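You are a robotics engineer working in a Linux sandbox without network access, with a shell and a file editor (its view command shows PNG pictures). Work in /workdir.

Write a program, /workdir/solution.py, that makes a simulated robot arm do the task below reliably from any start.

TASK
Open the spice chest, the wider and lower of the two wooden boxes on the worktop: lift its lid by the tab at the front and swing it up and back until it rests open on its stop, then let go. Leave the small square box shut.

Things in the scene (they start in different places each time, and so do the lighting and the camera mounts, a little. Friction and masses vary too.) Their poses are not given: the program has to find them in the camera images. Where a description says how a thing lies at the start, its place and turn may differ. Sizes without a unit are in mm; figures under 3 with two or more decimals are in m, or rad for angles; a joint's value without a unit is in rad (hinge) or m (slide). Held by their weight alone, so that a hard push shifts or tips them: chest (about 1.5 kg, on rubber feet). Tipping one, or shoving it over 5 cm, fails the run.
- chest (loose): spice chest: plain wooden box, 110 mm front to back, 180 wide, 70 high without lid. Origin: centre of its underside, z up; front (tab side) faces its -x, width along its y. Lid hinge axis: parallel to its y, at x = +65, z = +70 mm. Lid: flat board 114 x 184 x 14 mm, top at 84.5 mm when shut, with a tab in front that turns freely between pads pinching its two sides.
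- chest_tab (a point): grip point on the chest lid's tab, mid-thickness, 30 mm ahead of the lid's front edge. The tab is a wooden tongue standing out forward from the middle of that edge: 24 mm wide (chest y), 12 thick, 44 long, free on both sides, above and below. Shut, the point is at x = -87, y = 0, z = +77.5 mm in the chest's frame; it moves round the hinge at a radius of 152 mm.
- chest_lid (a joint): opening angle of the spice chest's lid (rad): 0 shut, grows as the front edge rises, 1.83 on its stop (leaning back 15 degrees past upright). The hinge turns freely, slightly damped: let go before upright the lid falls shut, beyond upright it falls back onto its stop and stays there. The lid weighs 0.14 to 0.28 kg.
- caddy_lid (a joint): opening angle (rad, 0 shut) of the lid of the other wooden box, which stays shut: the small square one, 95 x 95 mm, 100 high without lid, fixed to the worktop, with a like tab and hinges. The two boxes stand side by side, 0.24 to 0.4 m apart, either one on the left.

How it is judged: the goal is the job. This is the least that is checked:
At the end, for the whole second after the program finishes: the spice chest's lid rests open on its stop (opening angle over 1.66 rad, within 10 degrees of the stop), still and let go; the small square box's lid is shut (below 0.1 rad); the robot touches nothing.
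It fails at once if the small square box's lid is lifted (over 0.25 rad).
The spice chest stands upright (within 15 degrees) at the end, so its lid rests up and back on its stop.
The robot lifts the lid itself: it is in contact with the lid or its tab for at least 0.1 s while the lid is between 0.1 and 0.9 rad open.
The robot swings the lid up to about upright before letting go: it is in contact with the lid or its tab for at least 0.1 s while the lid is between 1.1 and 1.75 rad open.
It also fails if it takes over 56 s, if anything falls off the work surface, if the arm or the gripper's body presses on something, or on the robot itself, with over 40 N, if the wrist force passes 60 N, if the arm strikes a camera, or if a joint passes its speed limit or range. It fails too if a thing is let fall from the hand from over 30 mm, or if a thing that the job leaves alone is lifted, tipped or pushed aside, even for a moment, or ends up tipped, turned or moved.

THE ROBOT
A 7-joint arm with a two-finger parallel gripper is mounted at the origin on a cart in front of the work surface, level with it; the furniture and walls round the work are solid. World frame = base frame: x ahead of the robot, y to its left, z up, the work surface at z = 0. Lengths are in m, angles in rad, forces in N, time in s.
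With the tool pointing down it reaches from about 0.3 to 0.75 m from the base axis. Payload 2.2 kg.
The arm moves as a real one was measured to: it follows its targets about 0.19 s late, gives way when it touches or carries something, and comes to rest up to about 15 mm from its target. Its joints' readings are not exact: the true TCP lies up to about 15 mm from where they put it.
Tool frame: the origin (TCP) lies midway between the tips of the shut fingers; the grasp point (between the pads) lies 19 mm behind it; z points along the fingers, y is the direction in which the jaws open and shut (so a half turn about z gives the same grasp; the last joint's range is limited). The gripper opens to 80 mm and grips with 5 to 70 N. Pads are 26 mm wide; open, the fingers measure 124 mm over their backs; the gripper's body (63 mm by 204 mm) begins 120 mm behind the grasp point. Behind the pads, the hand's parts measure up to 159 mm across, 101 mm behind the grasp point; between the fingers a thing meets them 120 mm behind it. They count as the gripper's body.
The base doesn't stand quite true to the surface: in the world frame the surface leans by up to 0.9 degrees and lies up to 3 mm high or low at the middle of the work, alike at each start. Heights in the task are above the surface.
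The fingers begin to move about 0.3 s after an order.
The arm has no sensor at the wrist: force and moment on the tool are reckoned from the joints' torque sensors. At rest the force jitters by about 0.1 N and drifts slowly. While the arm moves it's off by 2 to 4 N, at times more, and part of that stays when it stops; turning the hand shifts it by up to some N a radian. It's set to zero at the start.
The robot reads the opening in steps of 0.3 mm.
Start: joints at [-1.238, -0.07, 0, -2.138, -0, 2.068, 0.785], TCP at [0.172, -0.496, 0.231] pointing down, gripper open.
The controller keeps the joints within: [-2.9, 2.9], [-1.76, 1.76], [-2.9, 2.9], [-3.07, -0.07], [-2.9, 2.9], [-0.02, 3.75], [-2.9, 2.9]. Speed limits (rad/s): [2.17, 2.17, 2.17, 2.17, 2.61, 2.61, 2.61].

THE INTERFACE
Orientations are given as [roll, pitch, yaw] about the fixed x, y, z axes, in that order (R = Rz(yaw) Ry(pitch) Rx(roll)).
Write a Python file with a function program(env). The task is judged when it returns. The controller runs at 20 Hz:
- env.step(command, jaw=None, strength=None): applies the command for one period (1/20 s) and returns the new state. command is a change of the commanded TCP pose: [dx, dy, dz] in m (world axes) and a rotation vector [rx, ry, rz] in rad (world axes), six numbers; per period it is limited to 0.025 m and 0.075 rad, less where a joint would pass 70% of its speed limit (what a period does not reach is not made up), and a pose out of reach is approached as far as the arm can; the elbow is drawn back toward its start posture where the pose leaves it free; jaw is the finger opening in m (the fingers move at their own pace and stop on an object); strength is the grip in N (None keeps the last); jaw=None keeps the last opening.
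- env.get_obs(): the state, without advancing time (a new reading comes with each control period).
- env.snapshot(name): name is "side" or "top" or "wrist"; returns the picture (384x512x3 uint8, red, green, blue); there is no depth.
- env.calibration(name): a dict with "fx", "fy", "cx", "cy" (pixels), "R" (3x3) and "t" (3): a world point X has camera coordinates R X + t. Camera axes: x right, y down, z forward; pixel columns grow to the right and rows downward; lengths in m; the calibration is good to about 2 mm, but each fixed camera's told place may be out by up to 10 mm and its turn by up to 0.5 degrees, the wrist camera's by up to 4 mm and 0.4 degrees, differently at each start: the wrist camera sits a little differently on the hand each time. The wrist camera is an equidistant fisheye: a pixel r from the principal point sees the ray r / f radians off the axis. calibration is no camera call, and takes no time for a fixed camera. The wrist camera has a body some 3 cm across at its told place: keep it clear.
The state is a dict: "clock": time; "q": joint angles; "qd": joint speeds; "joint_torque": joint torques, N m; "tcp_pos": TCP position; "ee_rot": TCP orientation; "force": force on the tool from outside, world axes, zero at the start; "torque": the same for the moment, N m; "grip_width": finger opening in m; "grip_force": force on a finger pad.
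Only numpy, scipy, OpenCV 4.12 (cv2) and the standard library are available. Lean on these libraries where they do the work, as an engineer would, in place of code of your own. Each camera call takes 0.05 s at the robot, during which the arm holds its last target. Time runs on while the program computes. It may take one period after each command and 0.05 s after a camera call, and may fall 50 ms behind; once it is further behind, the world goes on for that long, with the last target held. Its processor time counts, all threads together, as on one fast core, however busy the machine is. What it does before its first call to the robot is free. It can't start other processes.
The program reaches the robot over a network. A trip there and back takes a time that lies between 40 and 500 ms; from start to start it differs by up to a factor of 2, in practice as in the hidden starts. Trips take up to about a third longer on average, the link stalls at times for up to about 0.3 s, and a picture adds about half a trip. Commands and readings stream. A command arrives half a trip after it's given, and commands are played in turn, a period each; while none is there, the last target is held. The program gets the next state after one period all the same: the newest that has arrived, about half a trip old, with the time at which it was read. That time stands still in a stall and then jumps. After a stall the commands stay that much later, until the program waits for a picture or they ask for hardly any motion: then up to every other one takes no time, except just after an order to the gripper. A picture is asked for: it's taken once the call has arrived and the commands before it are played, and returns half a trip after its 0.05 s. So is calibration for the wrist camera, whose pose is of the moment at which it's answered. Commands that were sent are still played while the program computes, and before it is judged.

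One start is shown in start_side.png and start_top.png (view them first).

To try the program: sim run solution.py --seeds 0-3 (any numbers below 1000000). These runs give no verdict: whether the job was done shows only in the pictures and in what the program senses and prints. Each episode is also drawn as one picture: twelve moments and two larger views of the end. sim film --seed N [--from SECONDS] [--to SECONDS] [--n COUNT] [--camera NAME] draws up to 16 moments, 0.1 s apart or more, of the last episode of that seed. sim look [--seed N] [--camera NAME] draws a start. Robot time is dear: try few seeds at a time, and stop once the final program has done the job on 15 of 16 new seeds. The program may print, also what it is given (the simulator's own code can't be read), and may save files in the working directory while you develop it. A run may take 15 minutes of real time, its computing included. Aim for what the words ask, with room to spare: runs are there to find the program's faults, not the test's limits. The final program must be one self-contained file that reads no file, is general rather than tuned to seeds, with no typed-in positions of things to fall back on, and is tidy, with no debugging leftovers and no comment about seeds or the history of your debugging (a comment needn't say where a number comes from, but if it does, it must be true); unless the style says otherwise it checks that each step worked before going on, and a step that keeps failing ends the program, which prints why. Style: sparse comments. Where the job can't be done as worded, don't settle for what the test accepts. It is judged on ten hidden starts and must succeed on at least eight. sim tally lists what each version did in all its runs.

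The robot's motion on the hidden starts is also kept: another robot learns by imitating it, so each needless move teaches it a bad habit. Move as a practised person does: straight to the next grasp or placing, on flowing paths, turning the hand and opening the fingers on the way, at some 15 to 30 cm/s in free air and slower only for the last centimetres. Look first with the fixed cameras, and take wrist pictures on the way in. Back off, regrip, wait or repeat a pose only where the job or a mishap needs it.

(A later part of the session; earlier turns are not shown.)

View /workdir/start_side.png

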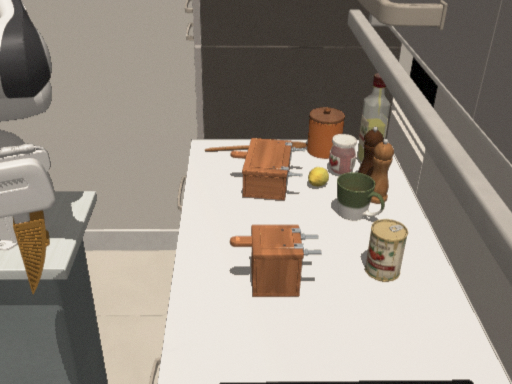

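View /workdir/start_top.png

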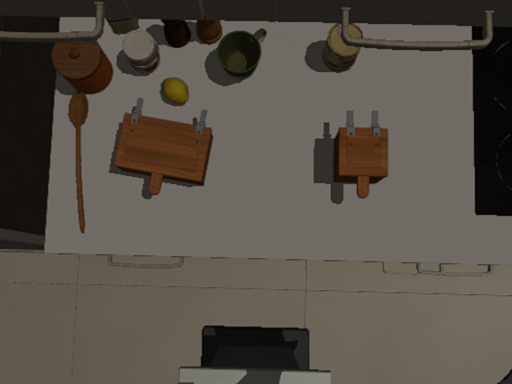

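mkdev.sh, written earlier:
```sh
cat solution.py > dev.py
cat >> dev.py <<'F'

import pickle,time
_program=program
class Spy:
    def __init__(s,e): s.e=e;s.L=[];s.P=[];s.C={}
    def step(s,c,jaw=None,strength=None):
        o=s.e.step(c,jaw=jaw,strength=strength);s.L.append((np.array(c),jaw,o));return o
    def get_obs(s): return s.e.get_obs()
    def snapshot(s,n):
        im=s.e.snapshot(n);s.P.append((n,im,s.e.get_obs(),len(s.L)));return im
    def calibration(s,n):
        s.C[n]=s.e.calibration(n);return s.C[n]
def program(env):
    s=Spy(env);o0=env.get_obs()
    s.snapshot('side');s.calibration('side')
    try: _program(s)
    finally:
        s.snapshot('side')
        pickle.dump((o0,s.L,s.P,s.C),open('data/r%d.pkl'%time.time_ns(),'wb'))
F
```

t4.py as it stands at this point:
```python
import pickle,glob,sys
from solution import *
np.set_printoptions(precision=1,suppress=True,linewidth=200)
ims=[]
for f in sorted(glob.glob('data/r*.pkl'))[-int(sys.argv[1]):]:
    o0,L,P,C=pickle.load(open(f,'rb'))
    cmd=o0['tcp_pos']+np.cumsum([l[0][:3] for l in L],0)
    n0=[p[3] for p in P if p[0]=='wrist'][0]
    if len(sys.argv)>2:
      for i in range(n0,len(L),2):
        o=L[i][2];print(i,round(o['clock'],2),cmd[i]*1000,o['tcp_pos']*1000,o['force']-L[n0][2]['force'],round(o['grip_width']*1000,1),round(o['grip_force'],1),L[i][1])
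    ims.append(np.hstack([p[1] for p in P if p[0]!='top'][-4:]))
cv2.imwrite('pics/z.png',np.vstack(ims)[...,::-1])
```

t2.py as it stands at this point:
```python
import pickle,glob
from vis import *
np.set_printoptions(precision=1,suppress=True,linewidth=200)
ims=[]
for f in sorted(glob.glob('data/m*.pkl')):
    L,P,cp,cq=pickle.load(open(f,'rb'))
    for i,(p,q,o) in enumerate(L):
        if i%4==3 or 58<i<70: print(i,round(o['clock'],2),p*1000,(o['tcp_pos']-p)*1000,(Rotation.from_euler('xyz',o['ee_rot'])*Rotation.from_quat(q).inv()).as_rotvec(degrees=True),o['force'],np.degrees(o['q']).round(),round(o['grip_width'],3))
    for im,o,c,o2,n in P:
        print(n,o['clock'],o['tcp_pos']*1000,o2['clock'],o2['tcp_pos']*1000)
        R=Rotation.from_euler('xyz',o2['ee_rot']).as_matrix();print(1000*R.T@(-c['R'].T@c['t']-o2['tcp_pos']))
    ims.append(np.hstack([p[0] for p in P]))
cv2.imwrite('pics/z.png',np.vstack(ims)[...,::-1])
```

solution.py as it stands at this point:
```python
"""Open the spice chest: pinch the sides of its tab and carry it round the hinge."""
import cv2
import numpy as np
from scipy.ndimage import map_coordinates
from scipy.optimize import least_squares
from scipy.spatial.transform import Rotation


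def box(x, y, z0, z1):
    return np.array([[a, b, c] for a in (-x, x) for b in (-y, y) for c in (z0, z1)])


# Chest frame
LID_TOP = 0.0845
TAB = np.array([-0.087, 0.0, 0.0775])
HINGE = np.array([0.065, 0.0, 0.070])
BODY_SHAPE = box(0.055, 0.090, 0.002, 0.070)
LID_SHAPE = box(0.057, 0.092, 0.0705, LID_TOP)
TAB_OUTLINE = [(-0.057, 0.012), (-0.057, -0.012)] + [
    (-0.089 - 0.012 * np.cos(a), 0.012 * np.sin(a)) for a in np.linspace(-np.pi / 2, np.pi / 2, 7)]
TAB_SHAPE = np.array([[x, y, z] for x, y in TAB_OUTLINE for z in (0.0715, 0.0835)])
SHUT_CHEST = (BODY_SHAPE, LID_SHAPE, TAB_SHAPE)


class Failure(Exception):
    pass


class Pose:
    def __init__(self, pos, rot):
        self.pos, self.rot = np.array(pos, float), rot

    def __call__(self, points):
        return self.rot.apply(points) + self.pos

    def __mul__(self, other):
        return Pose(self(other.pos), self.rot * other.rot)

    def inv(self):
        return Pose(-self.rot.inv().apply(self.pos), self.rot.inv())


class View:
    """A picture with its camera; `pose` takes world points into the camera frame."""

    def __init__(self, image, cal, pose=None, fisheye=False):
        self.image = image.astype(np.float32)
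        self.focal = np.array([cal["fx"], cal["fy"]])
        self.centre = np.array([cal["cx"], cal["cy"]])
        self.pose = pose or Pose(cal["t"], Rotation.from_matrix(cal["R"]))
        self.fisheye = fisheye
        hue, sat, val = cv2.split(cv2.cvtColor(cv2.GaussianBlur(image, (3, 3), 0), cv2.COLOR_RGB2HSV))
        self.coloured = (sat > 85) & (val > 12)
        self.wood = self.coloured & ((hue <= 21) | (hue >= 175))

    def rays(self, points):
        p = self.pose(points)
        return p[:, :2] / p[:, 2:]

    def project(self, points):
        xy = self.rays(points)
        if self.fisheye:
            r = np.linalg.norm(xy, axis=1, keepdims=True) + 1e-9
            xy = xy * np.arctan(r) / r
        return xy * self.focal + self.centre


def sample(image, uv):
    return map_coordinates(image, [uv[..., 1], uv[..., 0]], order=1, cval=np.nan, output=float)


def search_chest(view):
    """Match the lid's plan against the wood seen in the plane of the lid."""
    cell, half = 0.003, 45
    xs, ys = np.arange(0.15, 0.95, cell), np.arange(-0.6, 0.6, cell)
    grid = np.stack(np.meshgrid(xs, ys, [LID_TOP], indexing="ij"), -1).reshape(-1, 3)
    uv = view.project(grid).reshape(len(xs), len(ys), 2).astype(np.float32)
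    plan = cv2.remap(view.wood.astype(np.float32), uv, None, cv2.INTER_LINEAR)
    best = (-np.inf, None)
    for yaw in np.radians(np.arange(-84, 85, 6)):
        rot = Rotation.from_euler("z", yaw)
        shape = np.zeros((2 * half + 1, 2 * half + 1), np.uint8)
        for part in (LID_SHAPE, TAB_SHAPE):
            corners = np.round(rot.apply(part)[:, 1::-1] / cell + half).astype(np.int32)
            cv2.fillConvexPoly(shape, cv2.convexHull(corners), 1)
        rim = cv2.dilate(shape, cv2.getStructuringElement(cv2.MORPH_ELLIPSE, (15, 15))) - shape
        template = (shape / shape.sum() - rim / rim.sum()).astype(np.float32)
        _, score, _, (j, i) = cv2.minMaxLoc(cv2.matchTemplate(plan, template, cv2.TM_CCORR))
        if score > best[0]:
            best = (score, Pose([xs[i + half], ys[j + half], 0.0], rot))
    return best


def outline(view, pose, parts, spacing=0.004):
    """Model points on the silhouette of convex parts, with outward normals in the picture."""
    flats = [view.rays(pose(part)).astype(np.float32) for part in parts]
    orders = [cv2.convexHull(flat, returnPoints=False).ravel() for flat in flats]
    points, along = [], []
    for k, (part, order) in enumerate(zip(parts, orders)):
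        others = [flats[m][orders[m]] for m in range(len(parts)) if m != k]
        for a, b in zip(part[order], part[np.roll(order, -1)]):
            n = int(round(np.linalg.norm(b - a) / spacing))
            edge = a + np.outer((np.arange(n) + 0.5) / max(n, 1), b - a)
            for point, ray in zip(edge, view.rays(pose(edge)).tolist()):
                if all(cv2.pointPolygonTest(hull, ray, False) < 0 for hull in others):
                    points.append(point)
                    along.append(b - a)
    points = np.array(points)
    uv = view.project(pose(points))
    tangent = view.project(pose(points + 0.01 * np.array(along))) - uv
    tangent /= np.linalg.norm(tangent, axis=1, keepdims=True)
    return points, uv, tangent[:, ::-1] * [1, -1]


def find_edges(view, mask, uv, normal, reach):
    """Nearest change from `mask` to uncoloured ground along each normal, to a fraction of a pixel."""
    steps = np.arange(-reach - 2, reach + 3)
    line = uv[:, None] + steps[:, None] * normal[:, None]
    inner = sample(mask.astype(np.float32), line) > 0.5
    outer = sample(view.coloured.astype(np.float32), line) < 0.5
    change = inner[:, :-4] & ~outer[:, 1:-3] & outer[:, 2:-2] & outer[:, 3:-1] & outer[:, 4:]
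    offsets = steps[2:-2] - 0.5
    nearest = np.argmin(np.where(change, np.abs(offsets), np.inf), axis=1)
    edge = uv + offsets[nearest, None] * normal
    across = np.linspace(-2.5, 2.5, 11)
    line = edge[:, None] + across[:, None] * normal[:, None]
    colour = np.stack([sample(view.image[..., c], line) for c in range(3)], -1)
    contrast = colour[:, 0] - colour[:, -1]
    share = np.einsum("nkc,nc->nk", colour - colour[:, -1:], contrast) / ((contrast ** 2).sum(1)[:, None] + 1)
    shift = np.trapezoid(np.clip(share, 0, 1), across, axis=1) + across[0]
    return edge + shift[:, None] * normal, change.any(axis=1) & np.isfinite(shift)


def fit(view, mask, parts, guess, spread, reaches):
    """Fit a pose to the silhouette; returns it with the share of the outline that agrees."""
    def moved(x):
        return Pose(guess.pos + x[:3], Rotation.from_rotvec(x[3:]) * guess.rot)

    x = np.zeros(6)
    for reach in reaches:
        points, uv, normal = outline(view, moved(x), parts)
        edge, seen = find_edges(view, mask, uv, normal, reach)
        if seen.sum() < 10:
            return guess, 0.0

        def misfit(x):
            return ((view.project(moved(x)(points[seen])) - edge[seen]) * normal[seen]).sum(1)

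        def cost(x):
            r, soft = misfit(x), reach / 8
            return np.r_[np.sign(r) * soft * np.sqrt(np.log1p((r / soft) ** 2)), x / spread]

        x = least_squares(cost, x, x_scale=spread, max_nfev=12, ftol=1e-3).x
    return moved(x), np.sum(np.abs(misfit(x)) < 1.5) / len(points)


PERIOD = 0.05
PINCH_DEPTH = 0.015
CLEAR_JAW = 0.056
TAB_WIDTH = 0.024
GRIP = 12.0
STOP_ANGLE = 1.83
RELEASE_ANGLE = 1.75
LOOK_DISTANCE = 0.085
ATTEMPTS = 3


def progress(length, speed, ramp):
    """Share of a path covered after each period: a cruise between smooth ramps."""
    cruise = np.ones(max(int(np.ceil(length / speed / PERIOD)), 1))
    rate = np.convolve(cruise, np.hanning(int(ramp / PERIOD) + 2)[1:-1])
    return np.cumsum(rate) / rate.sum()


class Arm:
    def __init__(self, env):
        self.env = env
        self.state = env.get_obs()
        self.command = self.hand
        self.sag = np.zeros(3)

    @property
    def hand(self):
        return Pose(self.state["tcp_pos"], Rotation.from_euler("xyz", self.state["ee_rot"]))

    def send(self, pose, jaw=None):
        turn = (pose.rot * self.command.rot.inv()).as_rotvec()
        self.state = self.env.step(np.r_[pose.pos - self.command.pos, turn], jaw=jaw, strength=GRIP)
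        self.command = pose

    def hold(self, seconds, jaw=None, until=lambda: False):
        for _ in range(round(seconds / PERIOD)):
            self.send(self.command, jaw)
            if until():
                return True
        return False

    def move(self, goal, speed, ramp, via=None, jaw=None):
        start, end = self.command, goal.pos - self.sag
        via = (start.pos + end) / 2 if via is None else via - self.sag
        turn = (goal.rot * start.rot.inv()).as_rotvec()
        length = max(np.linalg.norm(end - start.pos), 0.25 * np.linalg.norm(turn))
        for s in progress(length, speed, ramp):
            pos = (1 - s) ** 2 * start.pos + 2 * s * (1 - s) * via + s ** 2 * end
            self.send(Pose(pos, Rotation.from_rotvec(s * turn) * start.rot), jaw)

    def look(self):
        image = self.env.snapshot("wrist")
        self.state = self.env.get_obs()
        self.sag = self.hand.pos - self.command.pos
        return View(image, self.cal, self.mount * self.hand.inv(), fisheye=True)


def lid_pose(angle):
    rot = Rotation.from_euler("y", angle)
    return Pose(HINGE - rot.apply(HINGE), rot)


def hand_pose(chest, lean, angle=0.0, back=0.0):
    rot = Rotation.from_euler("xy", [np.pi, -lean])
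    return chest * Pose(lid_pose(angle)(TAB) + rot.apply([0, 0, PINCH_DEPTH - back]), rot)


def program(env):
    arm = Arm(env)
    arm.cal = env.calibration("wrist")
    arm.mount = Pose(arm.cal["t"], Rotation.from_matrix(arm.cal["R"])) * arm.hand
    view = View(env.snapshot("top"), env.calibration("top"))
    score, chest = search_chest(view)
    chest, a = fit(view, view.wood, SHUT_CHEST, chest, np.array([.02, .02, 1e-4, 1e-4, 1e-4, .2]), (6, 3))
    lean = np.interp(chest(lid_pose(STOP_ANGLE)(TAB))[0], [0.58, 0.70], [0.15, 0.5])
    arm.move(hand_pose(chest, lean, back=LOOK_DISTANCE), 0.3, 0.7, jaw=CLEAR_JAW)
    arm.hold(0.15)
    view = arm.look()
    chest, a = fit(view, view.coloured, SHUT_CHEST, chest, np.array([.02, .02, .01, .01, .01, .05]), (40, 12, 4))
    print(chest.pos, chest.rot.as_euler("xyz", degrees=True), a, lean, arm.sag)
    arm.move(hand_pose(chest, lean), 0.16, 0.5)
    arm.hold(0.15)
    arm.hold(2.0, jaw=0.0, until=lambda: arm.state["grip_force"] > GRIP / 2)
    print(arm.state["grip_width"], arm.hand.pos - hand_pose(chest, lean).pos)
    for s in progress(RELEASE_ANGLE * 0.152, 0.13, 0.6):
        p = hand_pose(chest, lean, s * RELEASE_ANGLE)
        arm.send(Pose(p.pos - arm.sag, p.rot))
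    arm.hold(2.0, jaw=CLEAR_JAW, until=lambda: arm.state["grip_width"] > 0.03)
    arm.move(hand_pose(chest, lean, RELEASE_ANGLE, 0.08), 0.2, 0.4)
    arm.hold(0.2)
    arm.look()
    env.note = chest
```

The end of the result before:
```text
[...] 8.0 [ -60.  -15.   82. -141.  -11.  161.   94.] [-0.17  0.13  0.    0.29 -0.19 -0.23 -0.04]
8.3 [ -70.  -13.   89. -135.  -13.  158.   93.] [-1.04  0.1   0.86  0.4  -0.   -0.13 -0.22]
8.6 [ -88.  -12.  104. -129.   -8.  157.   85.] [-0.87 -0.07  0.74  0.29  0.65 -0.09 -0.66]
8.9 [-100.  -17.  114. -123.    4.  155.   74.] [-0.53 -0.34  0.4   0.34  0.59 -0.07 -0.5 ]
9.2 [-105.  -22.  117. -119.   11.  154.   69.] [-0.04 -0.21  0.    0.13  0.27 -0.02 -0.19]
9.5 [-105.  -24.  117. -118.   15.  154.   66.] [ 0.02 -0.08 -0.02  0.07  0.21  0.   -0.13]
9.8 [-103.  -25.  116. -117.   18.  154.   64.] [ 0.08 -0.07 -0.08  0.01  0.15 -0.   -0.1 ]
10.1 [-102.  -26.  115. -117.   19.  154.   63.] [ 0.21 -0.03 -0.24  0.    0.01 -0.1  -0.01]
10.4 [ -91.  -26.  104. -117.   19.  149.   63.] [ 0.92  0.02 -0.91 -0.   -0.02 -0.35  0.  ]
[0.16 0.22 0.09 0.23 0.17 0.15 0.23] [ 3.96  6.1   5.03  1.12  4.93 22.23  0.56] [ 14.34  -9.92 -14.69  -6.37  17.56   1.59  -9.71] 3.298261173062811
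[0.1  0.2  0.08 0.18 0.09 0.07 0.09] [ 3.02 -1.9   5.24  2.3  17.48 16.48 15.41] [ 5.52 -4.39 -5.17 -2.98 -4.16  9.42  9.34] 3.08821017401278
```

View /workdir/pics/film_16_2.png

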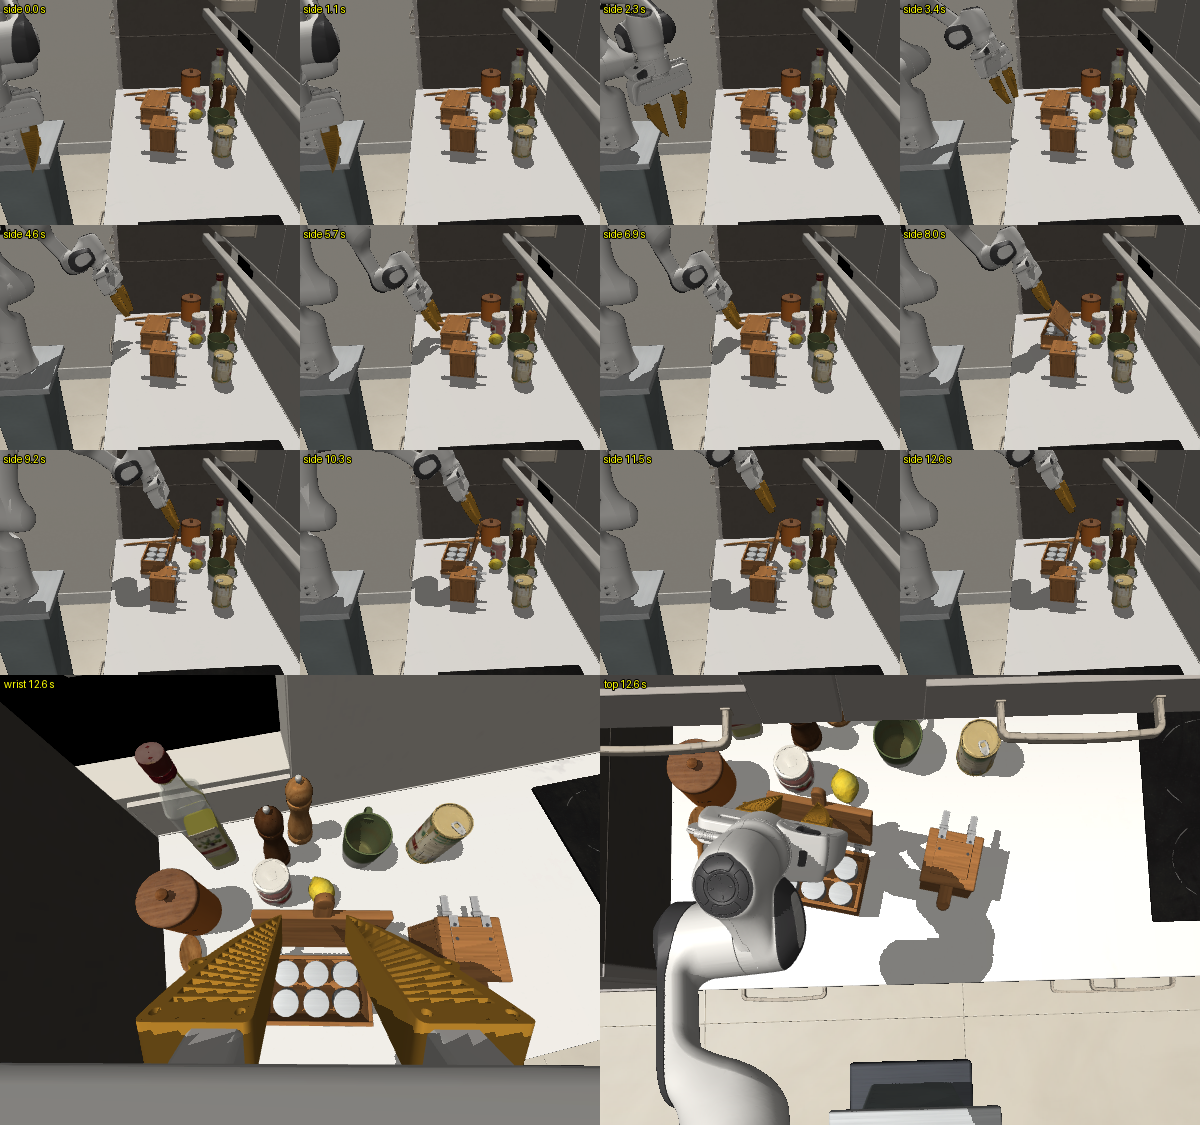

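```bash
cd /workdir; python3 - <<'E'
s=open('solution.py').read()
s=s[:s.index('\n\nPERIOD = 0.05')]
s=s.replace('''

class Failure(Exception):
    pass
''','''STOP_ANGLE = 1.83

PERIOD = 0.05
RELEASE_ANGLE = 1.75  # past upright but short of the stop: pressing on the stop would tip the chest
PINCH_DEPTH = 0.015  # fingertips beyond the grip point
STANDOFF = 0.085
CLEAR_JAW = 0.056
TAB_JAW = (0.017, 0.028)
GRIP = 12.0
ATTEMPTS = 3
''')
s+='''
def lid_pose(angle):
    rot = Rotation.from_euler("y", angle)
    return Pose(HINGE - rot.apply(HINGE), rot)


def locate_chest(env):
    for _ in range(ATTEMPTS):
        view = View(env.snapshot("top"), env.calibration("top"))
        score, guess = search_chest(view)
        spread = np.array([0.02, 0.02, 1e-4, 1e-4, 1e-4, 0.2])
        chest, agreement = fit_chest(view, view.wood, guess, spread, reaches=(6, 3))
        if score > 0.65 and agreement > 0.6:
            return chest
    return None


def refine_chest(view, guess):
    spread = np.array([0.02, 0.02, 0.01, 0.01, 0.01, 0.05])
    chest, agreement = fit_chest(view, view.coloured, guess, spread, reaches=(40, 12, 4))
    return chest if agreement > 0.6 else None


def lid_is_open(view, chest):
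    """Whether the lid's front edge is seen at about the place it has on the stop."""
    edge = np.linspace([-0.057, -0.08, TAB[2]], [-0.057, 0.08, TAB[2]], 40)
    wood = view.wood.astype(np.float32)
    return any(np.mean(sample(wood, view.project((chest * lid_pose(angle))(edge))) > 0.5) > 0.85
               for angle in STOP_ANGLE + np.linspace(-0.12, 0.12, 7))


def progress(length, speed, ramp):
    """Share of a path covered after each period: a cruise between smooth ramps."""
    cruise = np.ones(max(int(np.ceil(length / speed / PERIOD)), 1))
    rate = np.convolve(cruise, np.hanning(round(ramp / PERIOD) + 2)[1:-1])
    return np.cumsum(rate) / rate.sum()


class Arm:
    def __init__(self, env):
        self.env = env
        self.camera = env.calibration("wrist")
        self.state = env.get_obs()
        self.target = self.hand
        self.mount = Pose(self.camera["t"], Rotation.from_matrix(self.camera["R"])) * self.hand

    @property
    def hand(self):
        return Pose(self.state["tcp_pos"], Rotation.from_euler("xyz", self.state["ee_rot"]))

    @property
    def opening(self):
        return self.state["grip_width"]

    def send(self, pose, jaw=None):
        turn = (pose.rot * self.target.rot.inv()).as_rotvec()
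        self.state = self.env.step(np.r_[pose.pos - self.target.pos, turn], jaw=jaw, strength=GRIP)
        self.target = pose

    def hold(self, seconds, jaw=None, until=lambda: False):
        for _ in range(round(seconds / PERIOD)):
            self.send(self.target, jaw)
            if until():
                return True
        return False

    def follow(self, path, rot, speed, ramp, jaw=None):
        """Run along path(0..1) while turning the hand to `rot`."""
        length = np.linalg.norm(np.diff([path(s) for s in np.linspace(0, 1, 20)], axis=0), axis=1).sum()
        turn = Slerp([0, 1], Rotation.concatenate([self.target.rot, rot]))
        for s in np.minimum(progress(length, speed, ramp), 1):
            self.send(Pose(path(s), turn(s)), jaw)

    def move(self, goal, speed, jaw=None):
        start = self.target.pos
        self.follow(lambda s: start + s * (goal.pos - start), goal.rot, speed, 0.45, jaw)

    def sweep(self, goal, speed, jaw=None):
        """Curve round the base so the arm does not fold up, and stay high until near the goal."""
        start, end = (np.array([np.hypot(x, y), np.arctan2(y, x), z]) for x, y, z in (self.target.pos, goal.pos))

        def path(s):
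            radius, bearing, z = start + (end - start) * [s, s, s ** 3]
            return np.array([radius * np.cos(bearing), radius * np.sin(bearing), z])

        self.follow(path, goal.rot, speed, 0.7, jaw)

    def look(self):
        self.hold(0.15)
        image = self.env.snapshot("wrist")
        self.state = self.env.get_obs()
        # Commands are relative, so counting on from the measured pose cancels the arm's sag.
        self.target = self.hand
        return View(image, self.camera, self.mount * self.hand.inv(), fisheye=True)


def grip_pose(chest, angle=0.0):
    """Hand pinching the tab; it leans back as the lid rises, to clear the wall cabinets."""
    rot = Rotation.from_euler("xy", [np.pi, -(0.1 + 0.2 * angle)])
    return chest * Pose(lid_pose(angle)(TAB) + rot.apply([0, 0, PINCH_DEPTH]), rot)


def drawn_back(pose):
    return Pose(pose([0, 0, -STANDOFF]), pose.rot)


def holds_tab(arm):
    return TAB_JAW[0] < arm.opening < TAB_JAW[1]


def pinch_tab(arm, chest):
    arm.move(grip_pose(chest), 0.16)
    return arm.hold(2.0, jaw=0.0, until=lambda: arm.state["grip_force"] > GRIP / 2) and holds_tab(arm)


def swing_lid(arm, chest):
    for s in progress(RELEASE_ANGLE * np.linalg.norm(TAB - HINGE), 0.13, 0.6):
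        arm.send(grip_pose(chest, s * RELEASE_ANGLE))
        if not holds_tab(arm):
            return False
    return True


def let_go(arm):
    opened = arm.hold(2.5, jaw=CLEAR_JAW, until=lambda: arm.opening > TAB_JAW[1] and arm.state["grip_force"] < 1)
    if opened:
        arm.move(drawn_back(arm.target), 0.2)
    return opened


def program(env):
    arm = Arm(env)
    chest = locate_chest(env)
    if chest is None:
        print("Stopped: the top camera shows no shut spice chest.")
        return
    arm.sweep(drawn_back(grip_pose(chest)), 0.3, jaw=CLEAR_JAW)

    for attempt in range(ATTEMPTS):
        if attempt:
            arm.move(drawn_back(grip_pose(chest)), 0.2)
        refined = refine_chest(arm.look(), chest)
        if refined is None:
            print("The wrist camera does not show the shut chest.")
            continue
        chest = refined
        if not pinch_tab(arm, chest):
            print("The fingers missed the tab.")
        elif not swing_lid(arm, chest):
            print("The tab slipped from the fingers.")
        if not let_go(arm):
            print("Stopped: the fingers do not open.")
            return
        if lid_is_open(arm.look(), chest):
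            print("The lid is open on its stop.")
            return
        print("The lid is not open.")
    print(f"Stopped: {ATTEMPTS} attempts failed.")
'''
s=s.replace("import Rotation\n","import Rotation, Slerp\n")
s=s.replace("def fit(view, mask, parts, guess, spread, reaches)","def fit_chest(view, mask, guess, spread, reaches)").replace("outline(view, moved(x), parts)","outline(view, moved(x), SHUT_CHEST)")
s=s.replace('"""Fit a pose to the silhouette;','"""Fit the shut chest\'s pose to its silhouette;')
open('solution.py','w').write(s)
E
cat > t6.py <<'E'
import pickle,glob,sys
from solution import *
np.set_printoptions(precision=1,suppress=True,linewidth=200)
H=lambda o:Pose(o['tcp_pos'],Rotation.from_euler('xyz',o['ee_rot']))
ims=[]
for f in sorted(glob.glob('data/r*.pkl'))[-int(sys.argv[1]):]:
    o0,L,P,C=pickle.load(open(f,'rb'))
    Q=np.degrees([l[2]['q'] for l in L]);W=[p for p in P if p[0]=='wrist'];S=[p for p in P if p[0]=='side']
    v=View([p for p in P if p[0]=='top'][0][1],C['top']);sc,g=search_chest(v)
    c=C['wrist'];m=Pose(c['t'],Rotation.from_matrix(c['R']))*H(o0)
    V=[View(w[1],c,m*H(w[2]).inv(),True) for w in W]
    ch,a=fit_chest(V[0],V[0].coloured,g,np.array([0.02, 0.02, 0.01, 0.01, 0.01, 0.05]),(40,12,4))
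    G=[l[2] for l in L if l[2]['grip_force']>6]
    loc=ch.inv()(np.array([H(o)([0,0,-PINCH_DEPTH]) for o in G]))
    rel=loc-HINGE;r=np.hypot(rel[:,0],rel[:,2])-.1522;ang=np.arctan2(rel[:,2],-rel[:,0])-.049
    edge = np.linspace([-0.057, -0.08, TAB[2]], [-0.057, 0.08, TAB[2]], 40)
    sh=[np.mean(sample(V[-1].wood.astype('f4'), V[-1].project((ch * lid_pose(an))(edge))) > 0.5) for an in STOP_ANGLE + np.linspace(-0.12, 0.12, 7)]
    print('chest',ch.pos*1000,ch.rot.as_euler('xyz',degrees=True),'sc %.2f a %.2f'%(sc,a),'grasp err',(loc[0]-TAB)*1000,'r %.1f %.1f y %.1f %.1f end %.2f'%(r.min()*1e3,r.max()*1e3,loc[:,1].min()*1e3,loc[:,1].max()*1e3,ang[-1]),np.array(sh)*10)
    print('   qmin',Q.min(0).round(),'qmax',Q.max(0).round())
    if len(sys.argv)>2:
        print('ang',ang[::3]*10);print('r',r[::3]*1e3);print('y',loc[::3,1]*1e3);print((ch.rot.inv().apply(np.array([o['force']-G[0]['force'] for o in G[::3]]))).T)
    cs=View(S[0][1],C['side']).project(ch.pos[None]+[0,0,.08])[0].astype(int)-80
    cr=lambda im:cv2.resize(im[cs[1]:cs[1]+160,cs[0]:cs[0]+160],(384,384))
    ims.append(np.hstack([W[-1][1],cr(S[-1][1]),cr(cv2.absdiff(S[0][1],S[-1][1])*2)]))
if len(ims)>4:
    if len(ims)%2: ims.append(ims[0]*0)
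    ims=[np.hstack(ims[i:i+2]) for i in range(0,len(ims),2)]
cv2.imwrite('pics/z.png',np.vstack(ims)[...,::-1])
E
python3 t6.py 2; sh mkdev.sh; sim run dev.py --seeds 1-4;python3 t6.py 4 v
```

View /workdir/pics/z.png

```text
chest [536.8 -85.   -0.8] [-0.8 -0.6 27.5] sc 0.90 a 0.96 grasp err [0.7 0.7 0.2] r -3.2 -0.7 y -6.2 0.7 end 1.76 [ 9.5  9.8 10.  10.  10.   1.5  1.5]
   qmin [ -71.  -22.    0. -155.   -0.  118.  -28.] qmax [ -11.    5.    6. -118.   32.  160.   45.]
chest [592.2 174.8   2.1] [  0.3  -0.9 -12.8] sc 0.92 a 0.96 grasp err [0.4 0.4 0.5] r -6.1 -0.4 y -9.1 0.4 end 1.75 [9.8 9.5 9.5 9.8 9.8 1.5 1.5]
   qmin [-105.  -47.    0. -170.  -13.  118.   45.] qmax [ -22.   -4.  117. -117.   26.  177.   97.]
seed 1: ran (12.12 s, 0.07 s of it while the program computed)
  peaks (forces smoothed over 0.04 s; joint_speed as a share of its limit): {'wrist_N': 5.39, 'joint_speed': 0.22}
  printed:
    The lid is open on its stop.
seed 2: ran (12.77 s, 0.07 s of it while the program computed)
  peaks (forces smoothed over 0.04 s; joint_speed as a share of its limit): {'wrist_N': 5.94, 'joint_speed': 0.21}
  printed:
    The lid is open on its stop.
seed 3: ran (12.02 s, 0.08 s of it while the program computed)
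  peaks (forces smoothed over 0.04 s; joint_speed as a share of its limit): {'wrist_N': 6.54, 'joint_speed': 0.21}
  printed:
    The lid is open on its stop.
seed 4: ran (13.12 s, 0.07 s of it while the program computed)
  peaks (forces smoothed over 0.04 s; joint_speed as a share of its limit): {'wrist_N': 6.45, 'joint_speed': 0.21}
  printed:
    The lid is open on its stop.
seed 1 drawn, picture: /workdir/pics/film_20_1.png
seed 2 drawn, picture: /workdir/pics/film_20_2.png
seed 3 drawn, picture: /workdir/pics/film_20_3.png
seed 4 drawn, picture: /workdir/pics/film_20_4.png
4 run
chest [537.2 -87.1   0.8] [-0.9 -0.2 27.3] sc 0.90 a 0.95 grasp err [-3.3  2.7  1.4] r -1.5 3.7 y -3.1 2.7 end 1.68 [10.  10.  10.  10.   1.8  1.5  1.8]
   qmin [ -71.  -12.    0. -148.   -0.  118.  -11.] qmax [ -10.   -0.   16. -122.   28.  154.   45.]
ang [ 0.1  0.1  0.1  0.1  0.1  0.2  0.9  2.   3.3  4.7  6.   7.4  8.8 10.1 11.1 12.4 13.7 14.8 15.8 16.6 16.8]
r [ 3.4  3.4  3.4  3.4  3.3  3.1  3.3  3.6  3.7  3.7  3.4  2.9  2.7  2.4  1.9  1.2  0.5 -0.2 -0.9 -1.3 -1.5]
y [ 2.7  2.7  2.7  2.7  2.6  2.3  2.   1.5  1.   0.4 -0.2 -0.8 -1.  -1.4 -1.8 -2.2 -2.5 -2.7 -2.9 -3.1 -3.1]
[[ 0.  -0.7 -1.2 -1.1 -1.7 -2.1 -2.8 -4.2 -4.9 -6.4 -6.6 -7.1 -1.3 -2.2 -3.7 -3.2 -2.8 -4.5 -3.7 -3.7 -3.6]
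 [ 0.  -1.  -0.8 -0.8  0.9  0.9  1.7  1.8  1.2  1.2  0.3  0.4 -2.9 -3.7 -3.1 -4.1 -3.5 -4.8 -2.9 -3.  -2.8]
 [ 0.   0.3  0.3  0.4  0.2 -2.1 -1.9 -1.3  0.2  0.6  1.4  1.8 -3.9 -1.6 -1.7  0.1  0.4  1.1  1.2  1.9  1.9]]
chest [ 505.1 -169.6    1.1] [-0.5 -0.3  4.7] sc 0.92 a 0.96 grasp err [-3.5  4.3  2.7] r -0.3 4.6 y 0.7 4.3 end 1.68 [10.  10.  10.  10.   3.   1.5  1.5]
   qmin [ -71.  -15.    0. -153.   -0.  118.    6.] qmax [ -18.   -2.   14. -122.   21.  156.   45.]
ang [ 0.2  0.2  0.2  0.2  0.2  0.3  0.8  1.8  3.1  4.4  5.7  7.3  8.6  9.8 11.  12.  13.2 14.3 15.6 16.4 16.7 16.8]
r [ 3.7  3.7  3.7  3.7  3.7  3.4  3.6  4.1  4.5  4.6  4.5  4.1  4.5  4.   3.5  3.   2.2  1.5  0.7  0.  -0.2 -0.3]
y [4.3 4.3 4.2 4.2 4.2 4.  3.7 3.3 2.9 2.5 2.  1.6 1.6 1.2 0.9 0.8 0.8 0.7 0.7 0.7 0.7 0.7]
[[ 0.   0.4  1.2  1.   1.  -2.4 -4.2 -4.3 -4.8 -5.8 -4.1 -4.2  1.4 -1.9 -0.5 -1.8 -1.1 -0.8 -1.  -0.7 -0.9 -0.2]
 [ 0.   1.4  1.7  1.8  2.3  3.2  3.9  3.1  3.4  3.5  1.9  2.8 -1.4 -0.7 -0.9 -1.  -1.8 -1.4 -2.1 -1.   0.   0.7]
 [ 0.  -0.4 -0.5 -1.2 -1.3 -1.5 -3.9 -3.2 -2.7 -2.4 -0.3 -0.1 -7.6 -5.4 -3.6 -4.6 -2.7 -2.2 -1.5 -0.1 -0.9 -1.8]]
chest [594.9 160.8   5. ] [ -0.   -1.  -13.7] sc 0.92 a 0.95 grasp err [ 1.5  4.4 -3.1] r -9.0 -1.6 y 2.3 4.7 end 1.70 [10.  10.  10.  10.   3.2  2.   1.8]
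   qmin [ -71.   -4.   -1. -135.  -24.  118.   45.] qmax [  17.   12.   30. -115.    0.  150.   91.]
ang [-0.2 -0.2 -0.2 -0.2 -0.2  0.1  0.9  2.2  3.7  5.1  6.5  7.8  9.1 10.3 11.5 12.8 14.  15.3 16.4 16.9 17. ]
r [-1.6 -1.6 -1.6 -1.6 -1.8 -2.3 -3.  -4.  -4.9 -5.8 -6.5 -7.2 -7.2 -7.5 -7.7 -8.  -8.2 -8.5 -8.8 -9.  -9. ]
y [4.4 4.3 4.3 4.3 4.5 4.7 4.5 4.1 3.8 3.5 3.3 3.  2.7 2.6 2.4 2.3 2.3 2.5 2.7 2.8 2.8]
[[ 0.   0.9  1.3  0.2 -2.  -4.9 -5.5 -5.1 -2.4 -3.  -3.4 -2.9  1.  -1.1 -1.4 -2.  -2.3 -3.1 -2.4 -2.2 -3.2]
 [ 0.  -0.6 -0.  -0.6 -1.6 -2.7 -3.7 -3.5 -2.7 -3.4 -3.5 -2.1  0.2 -0.3 -0.4  0.7 -0.3 -1.6 -1.1 -1.5 -1.8]
 [ 0.  -0.2  0.4  0.8  0.7 -2.9 -1.5 -2.2 -2.3  0.3 -0.1 -1.4 -3.6 -3.2 -2.8 -1.2  0.3  0.2  1.5  2.   1.7]]
chest [584.  239.2   3.8] [  0.2  -0.8 -10.9] sc 0.92 a 0.75 grasp err [-0.8  2.1 -2.9] r -9.5 0.7 y 0.2 2.2 end 1.70 [10.  10.  10.  10.   4.5  3.5  2.2]
   qmin [ -71.   -4.   -2. -131.  -25.  118.   45.] qmax [  25.   14.   31. -112.    0.  149.   95.]
ang [-0.2 -0.2 -0.2 -0.3 -0.2  0.   0.9  2.2  3.6  5.2  6.3  7.4  9.1 10.4 11.6 13.  14.3 15.4 16.3 16.8 17. ]
r [ 0.7  0.6  0.6  0.6  0.4 -0.2 -0.9 -2.1 -3.3 -4.5 -5.2 -5.5 -5.3 -5.9 -6.7 -7.7 -8.5 -9.1 -9.4 -9.4 -9.5]
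y [2.1 1.8 1.8 1.8 2.  2.2 2.  1.7 1.5 1.2 1.  0.9 0.4 0.3 0.2 0.2 0.3 0.4 0.5 0.6 0.7]
[[ 0.  -1.5 -1.  -1.9 -4.2 -7.2 -6.6 -6.8 -6.5 -5.9 -7.2 -9.1 -3.4 -3.9 -4.8 -4.7 -5.5 -6.4 -5.  -4.5 -5.1]
 [ 0.   4.6  5.2  5.3  3.8  1.9  1.6  2.6  1.8  1.9  2.7  0.3  5.8  4.9  5.   4.3  6.3  5.2  4.6  4.3  4.2]
 [ 0.   1.1  1.2  1.1 -0.1 -1.  -0.9 -1.   0.8  0.6  0.3  2.9 -4.  -2.  -0.5 -0.6  1.3  2.6  2.7  2.4  2.5]]
```

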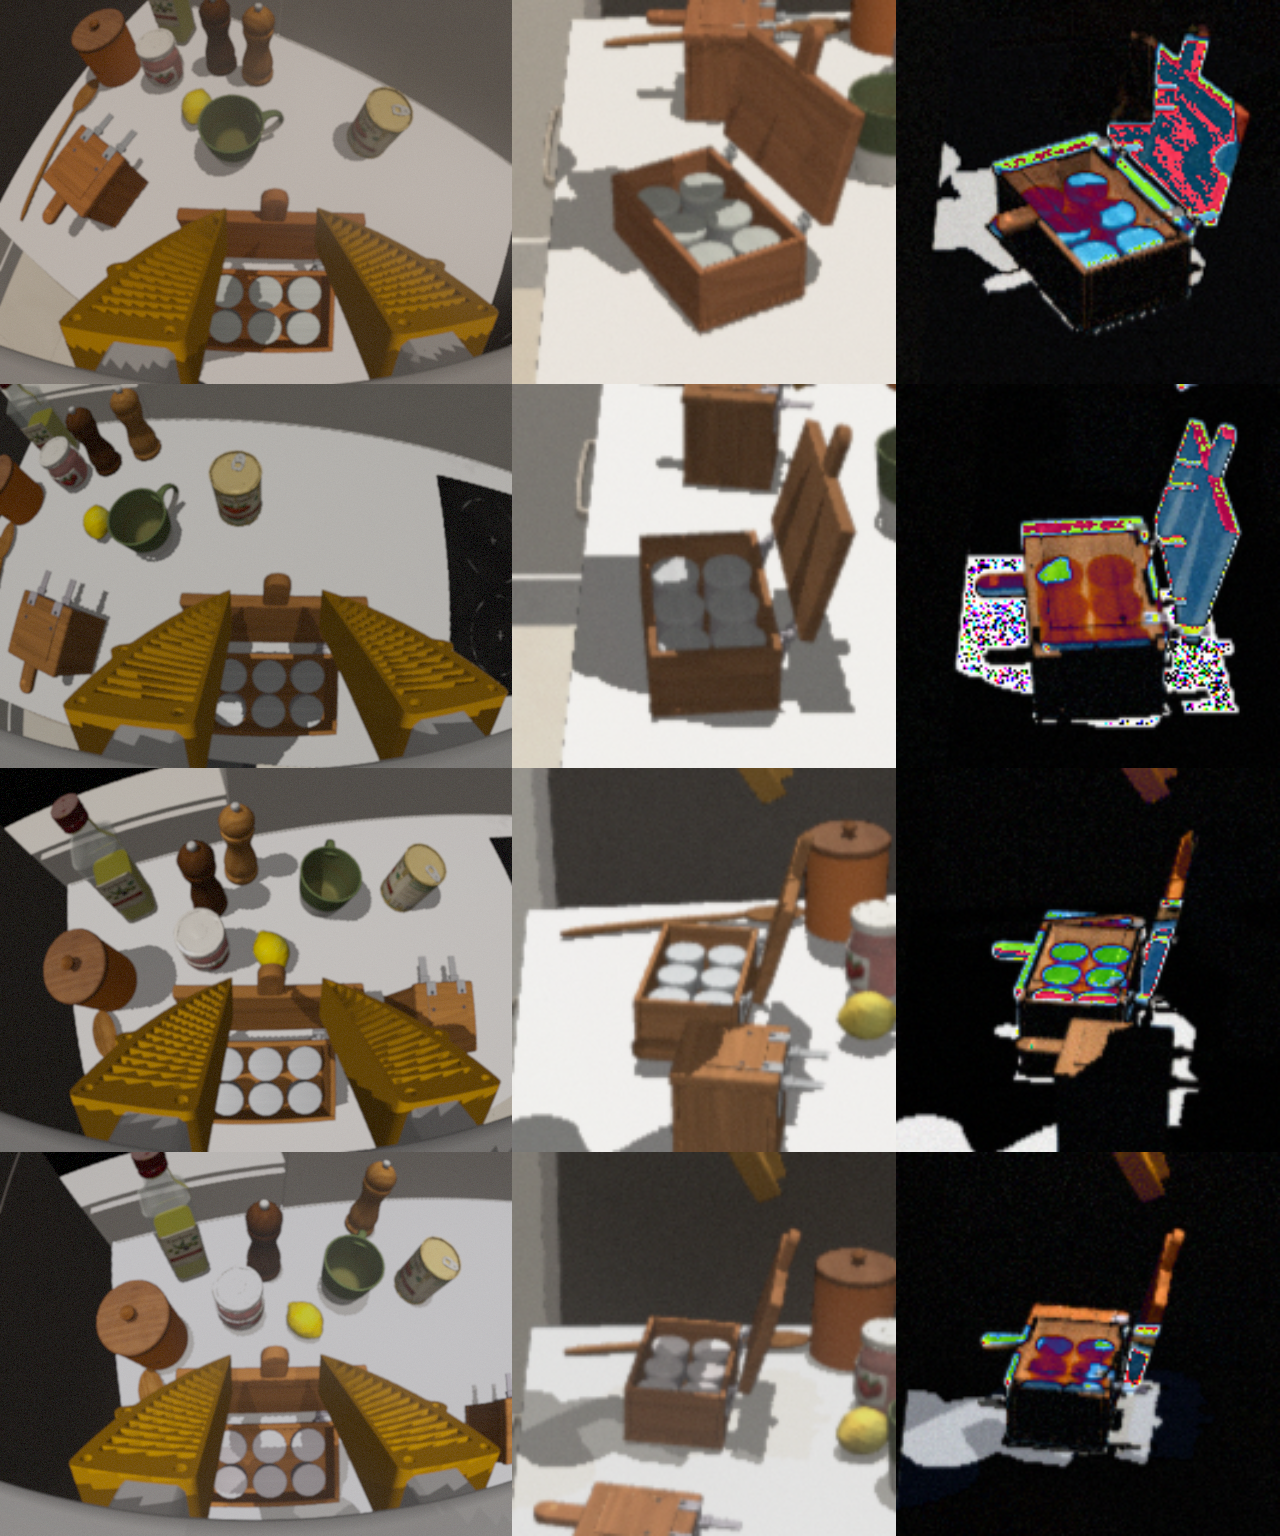

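```bash
cd /workdir; cat > t7.py <<'E'
import pickle,glob,sys
from solution import *
np.set_printoptions(precision=1,suppress=True,linewidth=200)
H=lambda o:Pose(o['tcp_pos'],Rotation.from_euler('xyz',o['ee_rot']))
ims=[]
for f in sorted(glob.glob('data/r*.pkl'))[-int(sys.argv[1]):]:
    o0,L,P,C=pickle.load(open(f,'rb'))
    W=[p for p in P if p[0]=='wrist'];n=W[0][3]
    cmd=o0['tcp_pos']+np.cumsum([l[0][:3] for l in L],0)
    if len(sys.argv)>2:
      for o in [l[2] for l in L[n-5:n:2]]+[W[0][2]]+[l[2] for l in L[n:n+6:2]]: print(round(o['clock'],2),(o['tcp_pos']-cmd[n-1])*1000)
    v=View([p for p in P if p[0]=='top'][0][1],C['top']);sc,g=search_chest(v)
    c=C['wrist'];m=Pose(c['t'],Rotation.from_matrix(c['R']))*H(o0)
    V=View(W[0][1],c,m*H(W[0][2]).inv(),True)
    ch=refine_chest(V,g);print((ch(TAB)-g(TAB))*1000)
    im=W[0][1].copy()
    for pose,col in ((g,(0,0,255)),(ch,(0,255,0))):
        for u in outline(V,pose,SHUT_CHEST)[1]: cv2.circle(im,tuple(np.round(u).astype(int)),0,col,-1)
    ims.append(cv2.resize(im,None,fx=1.5,fy=1.5))
cv2.imwrite('pics/z.png',np.vstack([np.hstack(ims[i:i+2]) for i in range(0,len(ims),2)])[...,::-1])
E
python3 t7.py 4 v
```

View /workdir/pics/z.png

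```text
3.23 [ -0.1 -46.8  20.1]
3.33 [  2.1 -25.7  10.6]
3.42 [  2.4 -11.2   3.4]
3.83 [ 1.6 -2.2 -2.6]
3.88 [ 1.6 -2.5 -2.5]
3.98 [ 1.5 -2.7 -2.4]
4.07 [ 1.6 -2.6 -2.4]
[ 13.5 -24.7   0.4]
2.98 [ -3.8 -45.8  23.5]
3.08 [  0.4 -25.5  12.2]
3.19 [  2.  -10.6   2.8]
3.6 [ 1.7 -2.6 -3.8]
3.64 [ 1.6 -2.8 -3.7]
3.74 [ 1.6 -3.  -3.5]
3.83 [ 1.7 -3.  -3.5]
[ 3.5 -2.   0.7]
4.23 [  6.7 -27.   11.8]
4.33 [  0.5 -10.1   6.7]
4.42 [-3.3 -0.5  3.6]
4.74 [-3.5  1.   1.4]
4.79 [-3.3  0.5  1.4]
4.89 [-3.2  0.2  1.4]
4.97 [-3.2  0.3  1.4]
[ 3.2 -7.5  3.5]
4.46 [ 26.6 -63.5  20.2]
4.55 [ 22.1 -50.7  16.5]
4.66 [ 12.1 -28.3  10.3]
5.14 [-3.9  0.5  1.6]
5.18 [-3.5 -0.1  1.6]
5.29 [-3.1 -0.7  1.4]
5.39 [-3.2 -0.6  1.4]
[24.5 -5.4  2.6]
```

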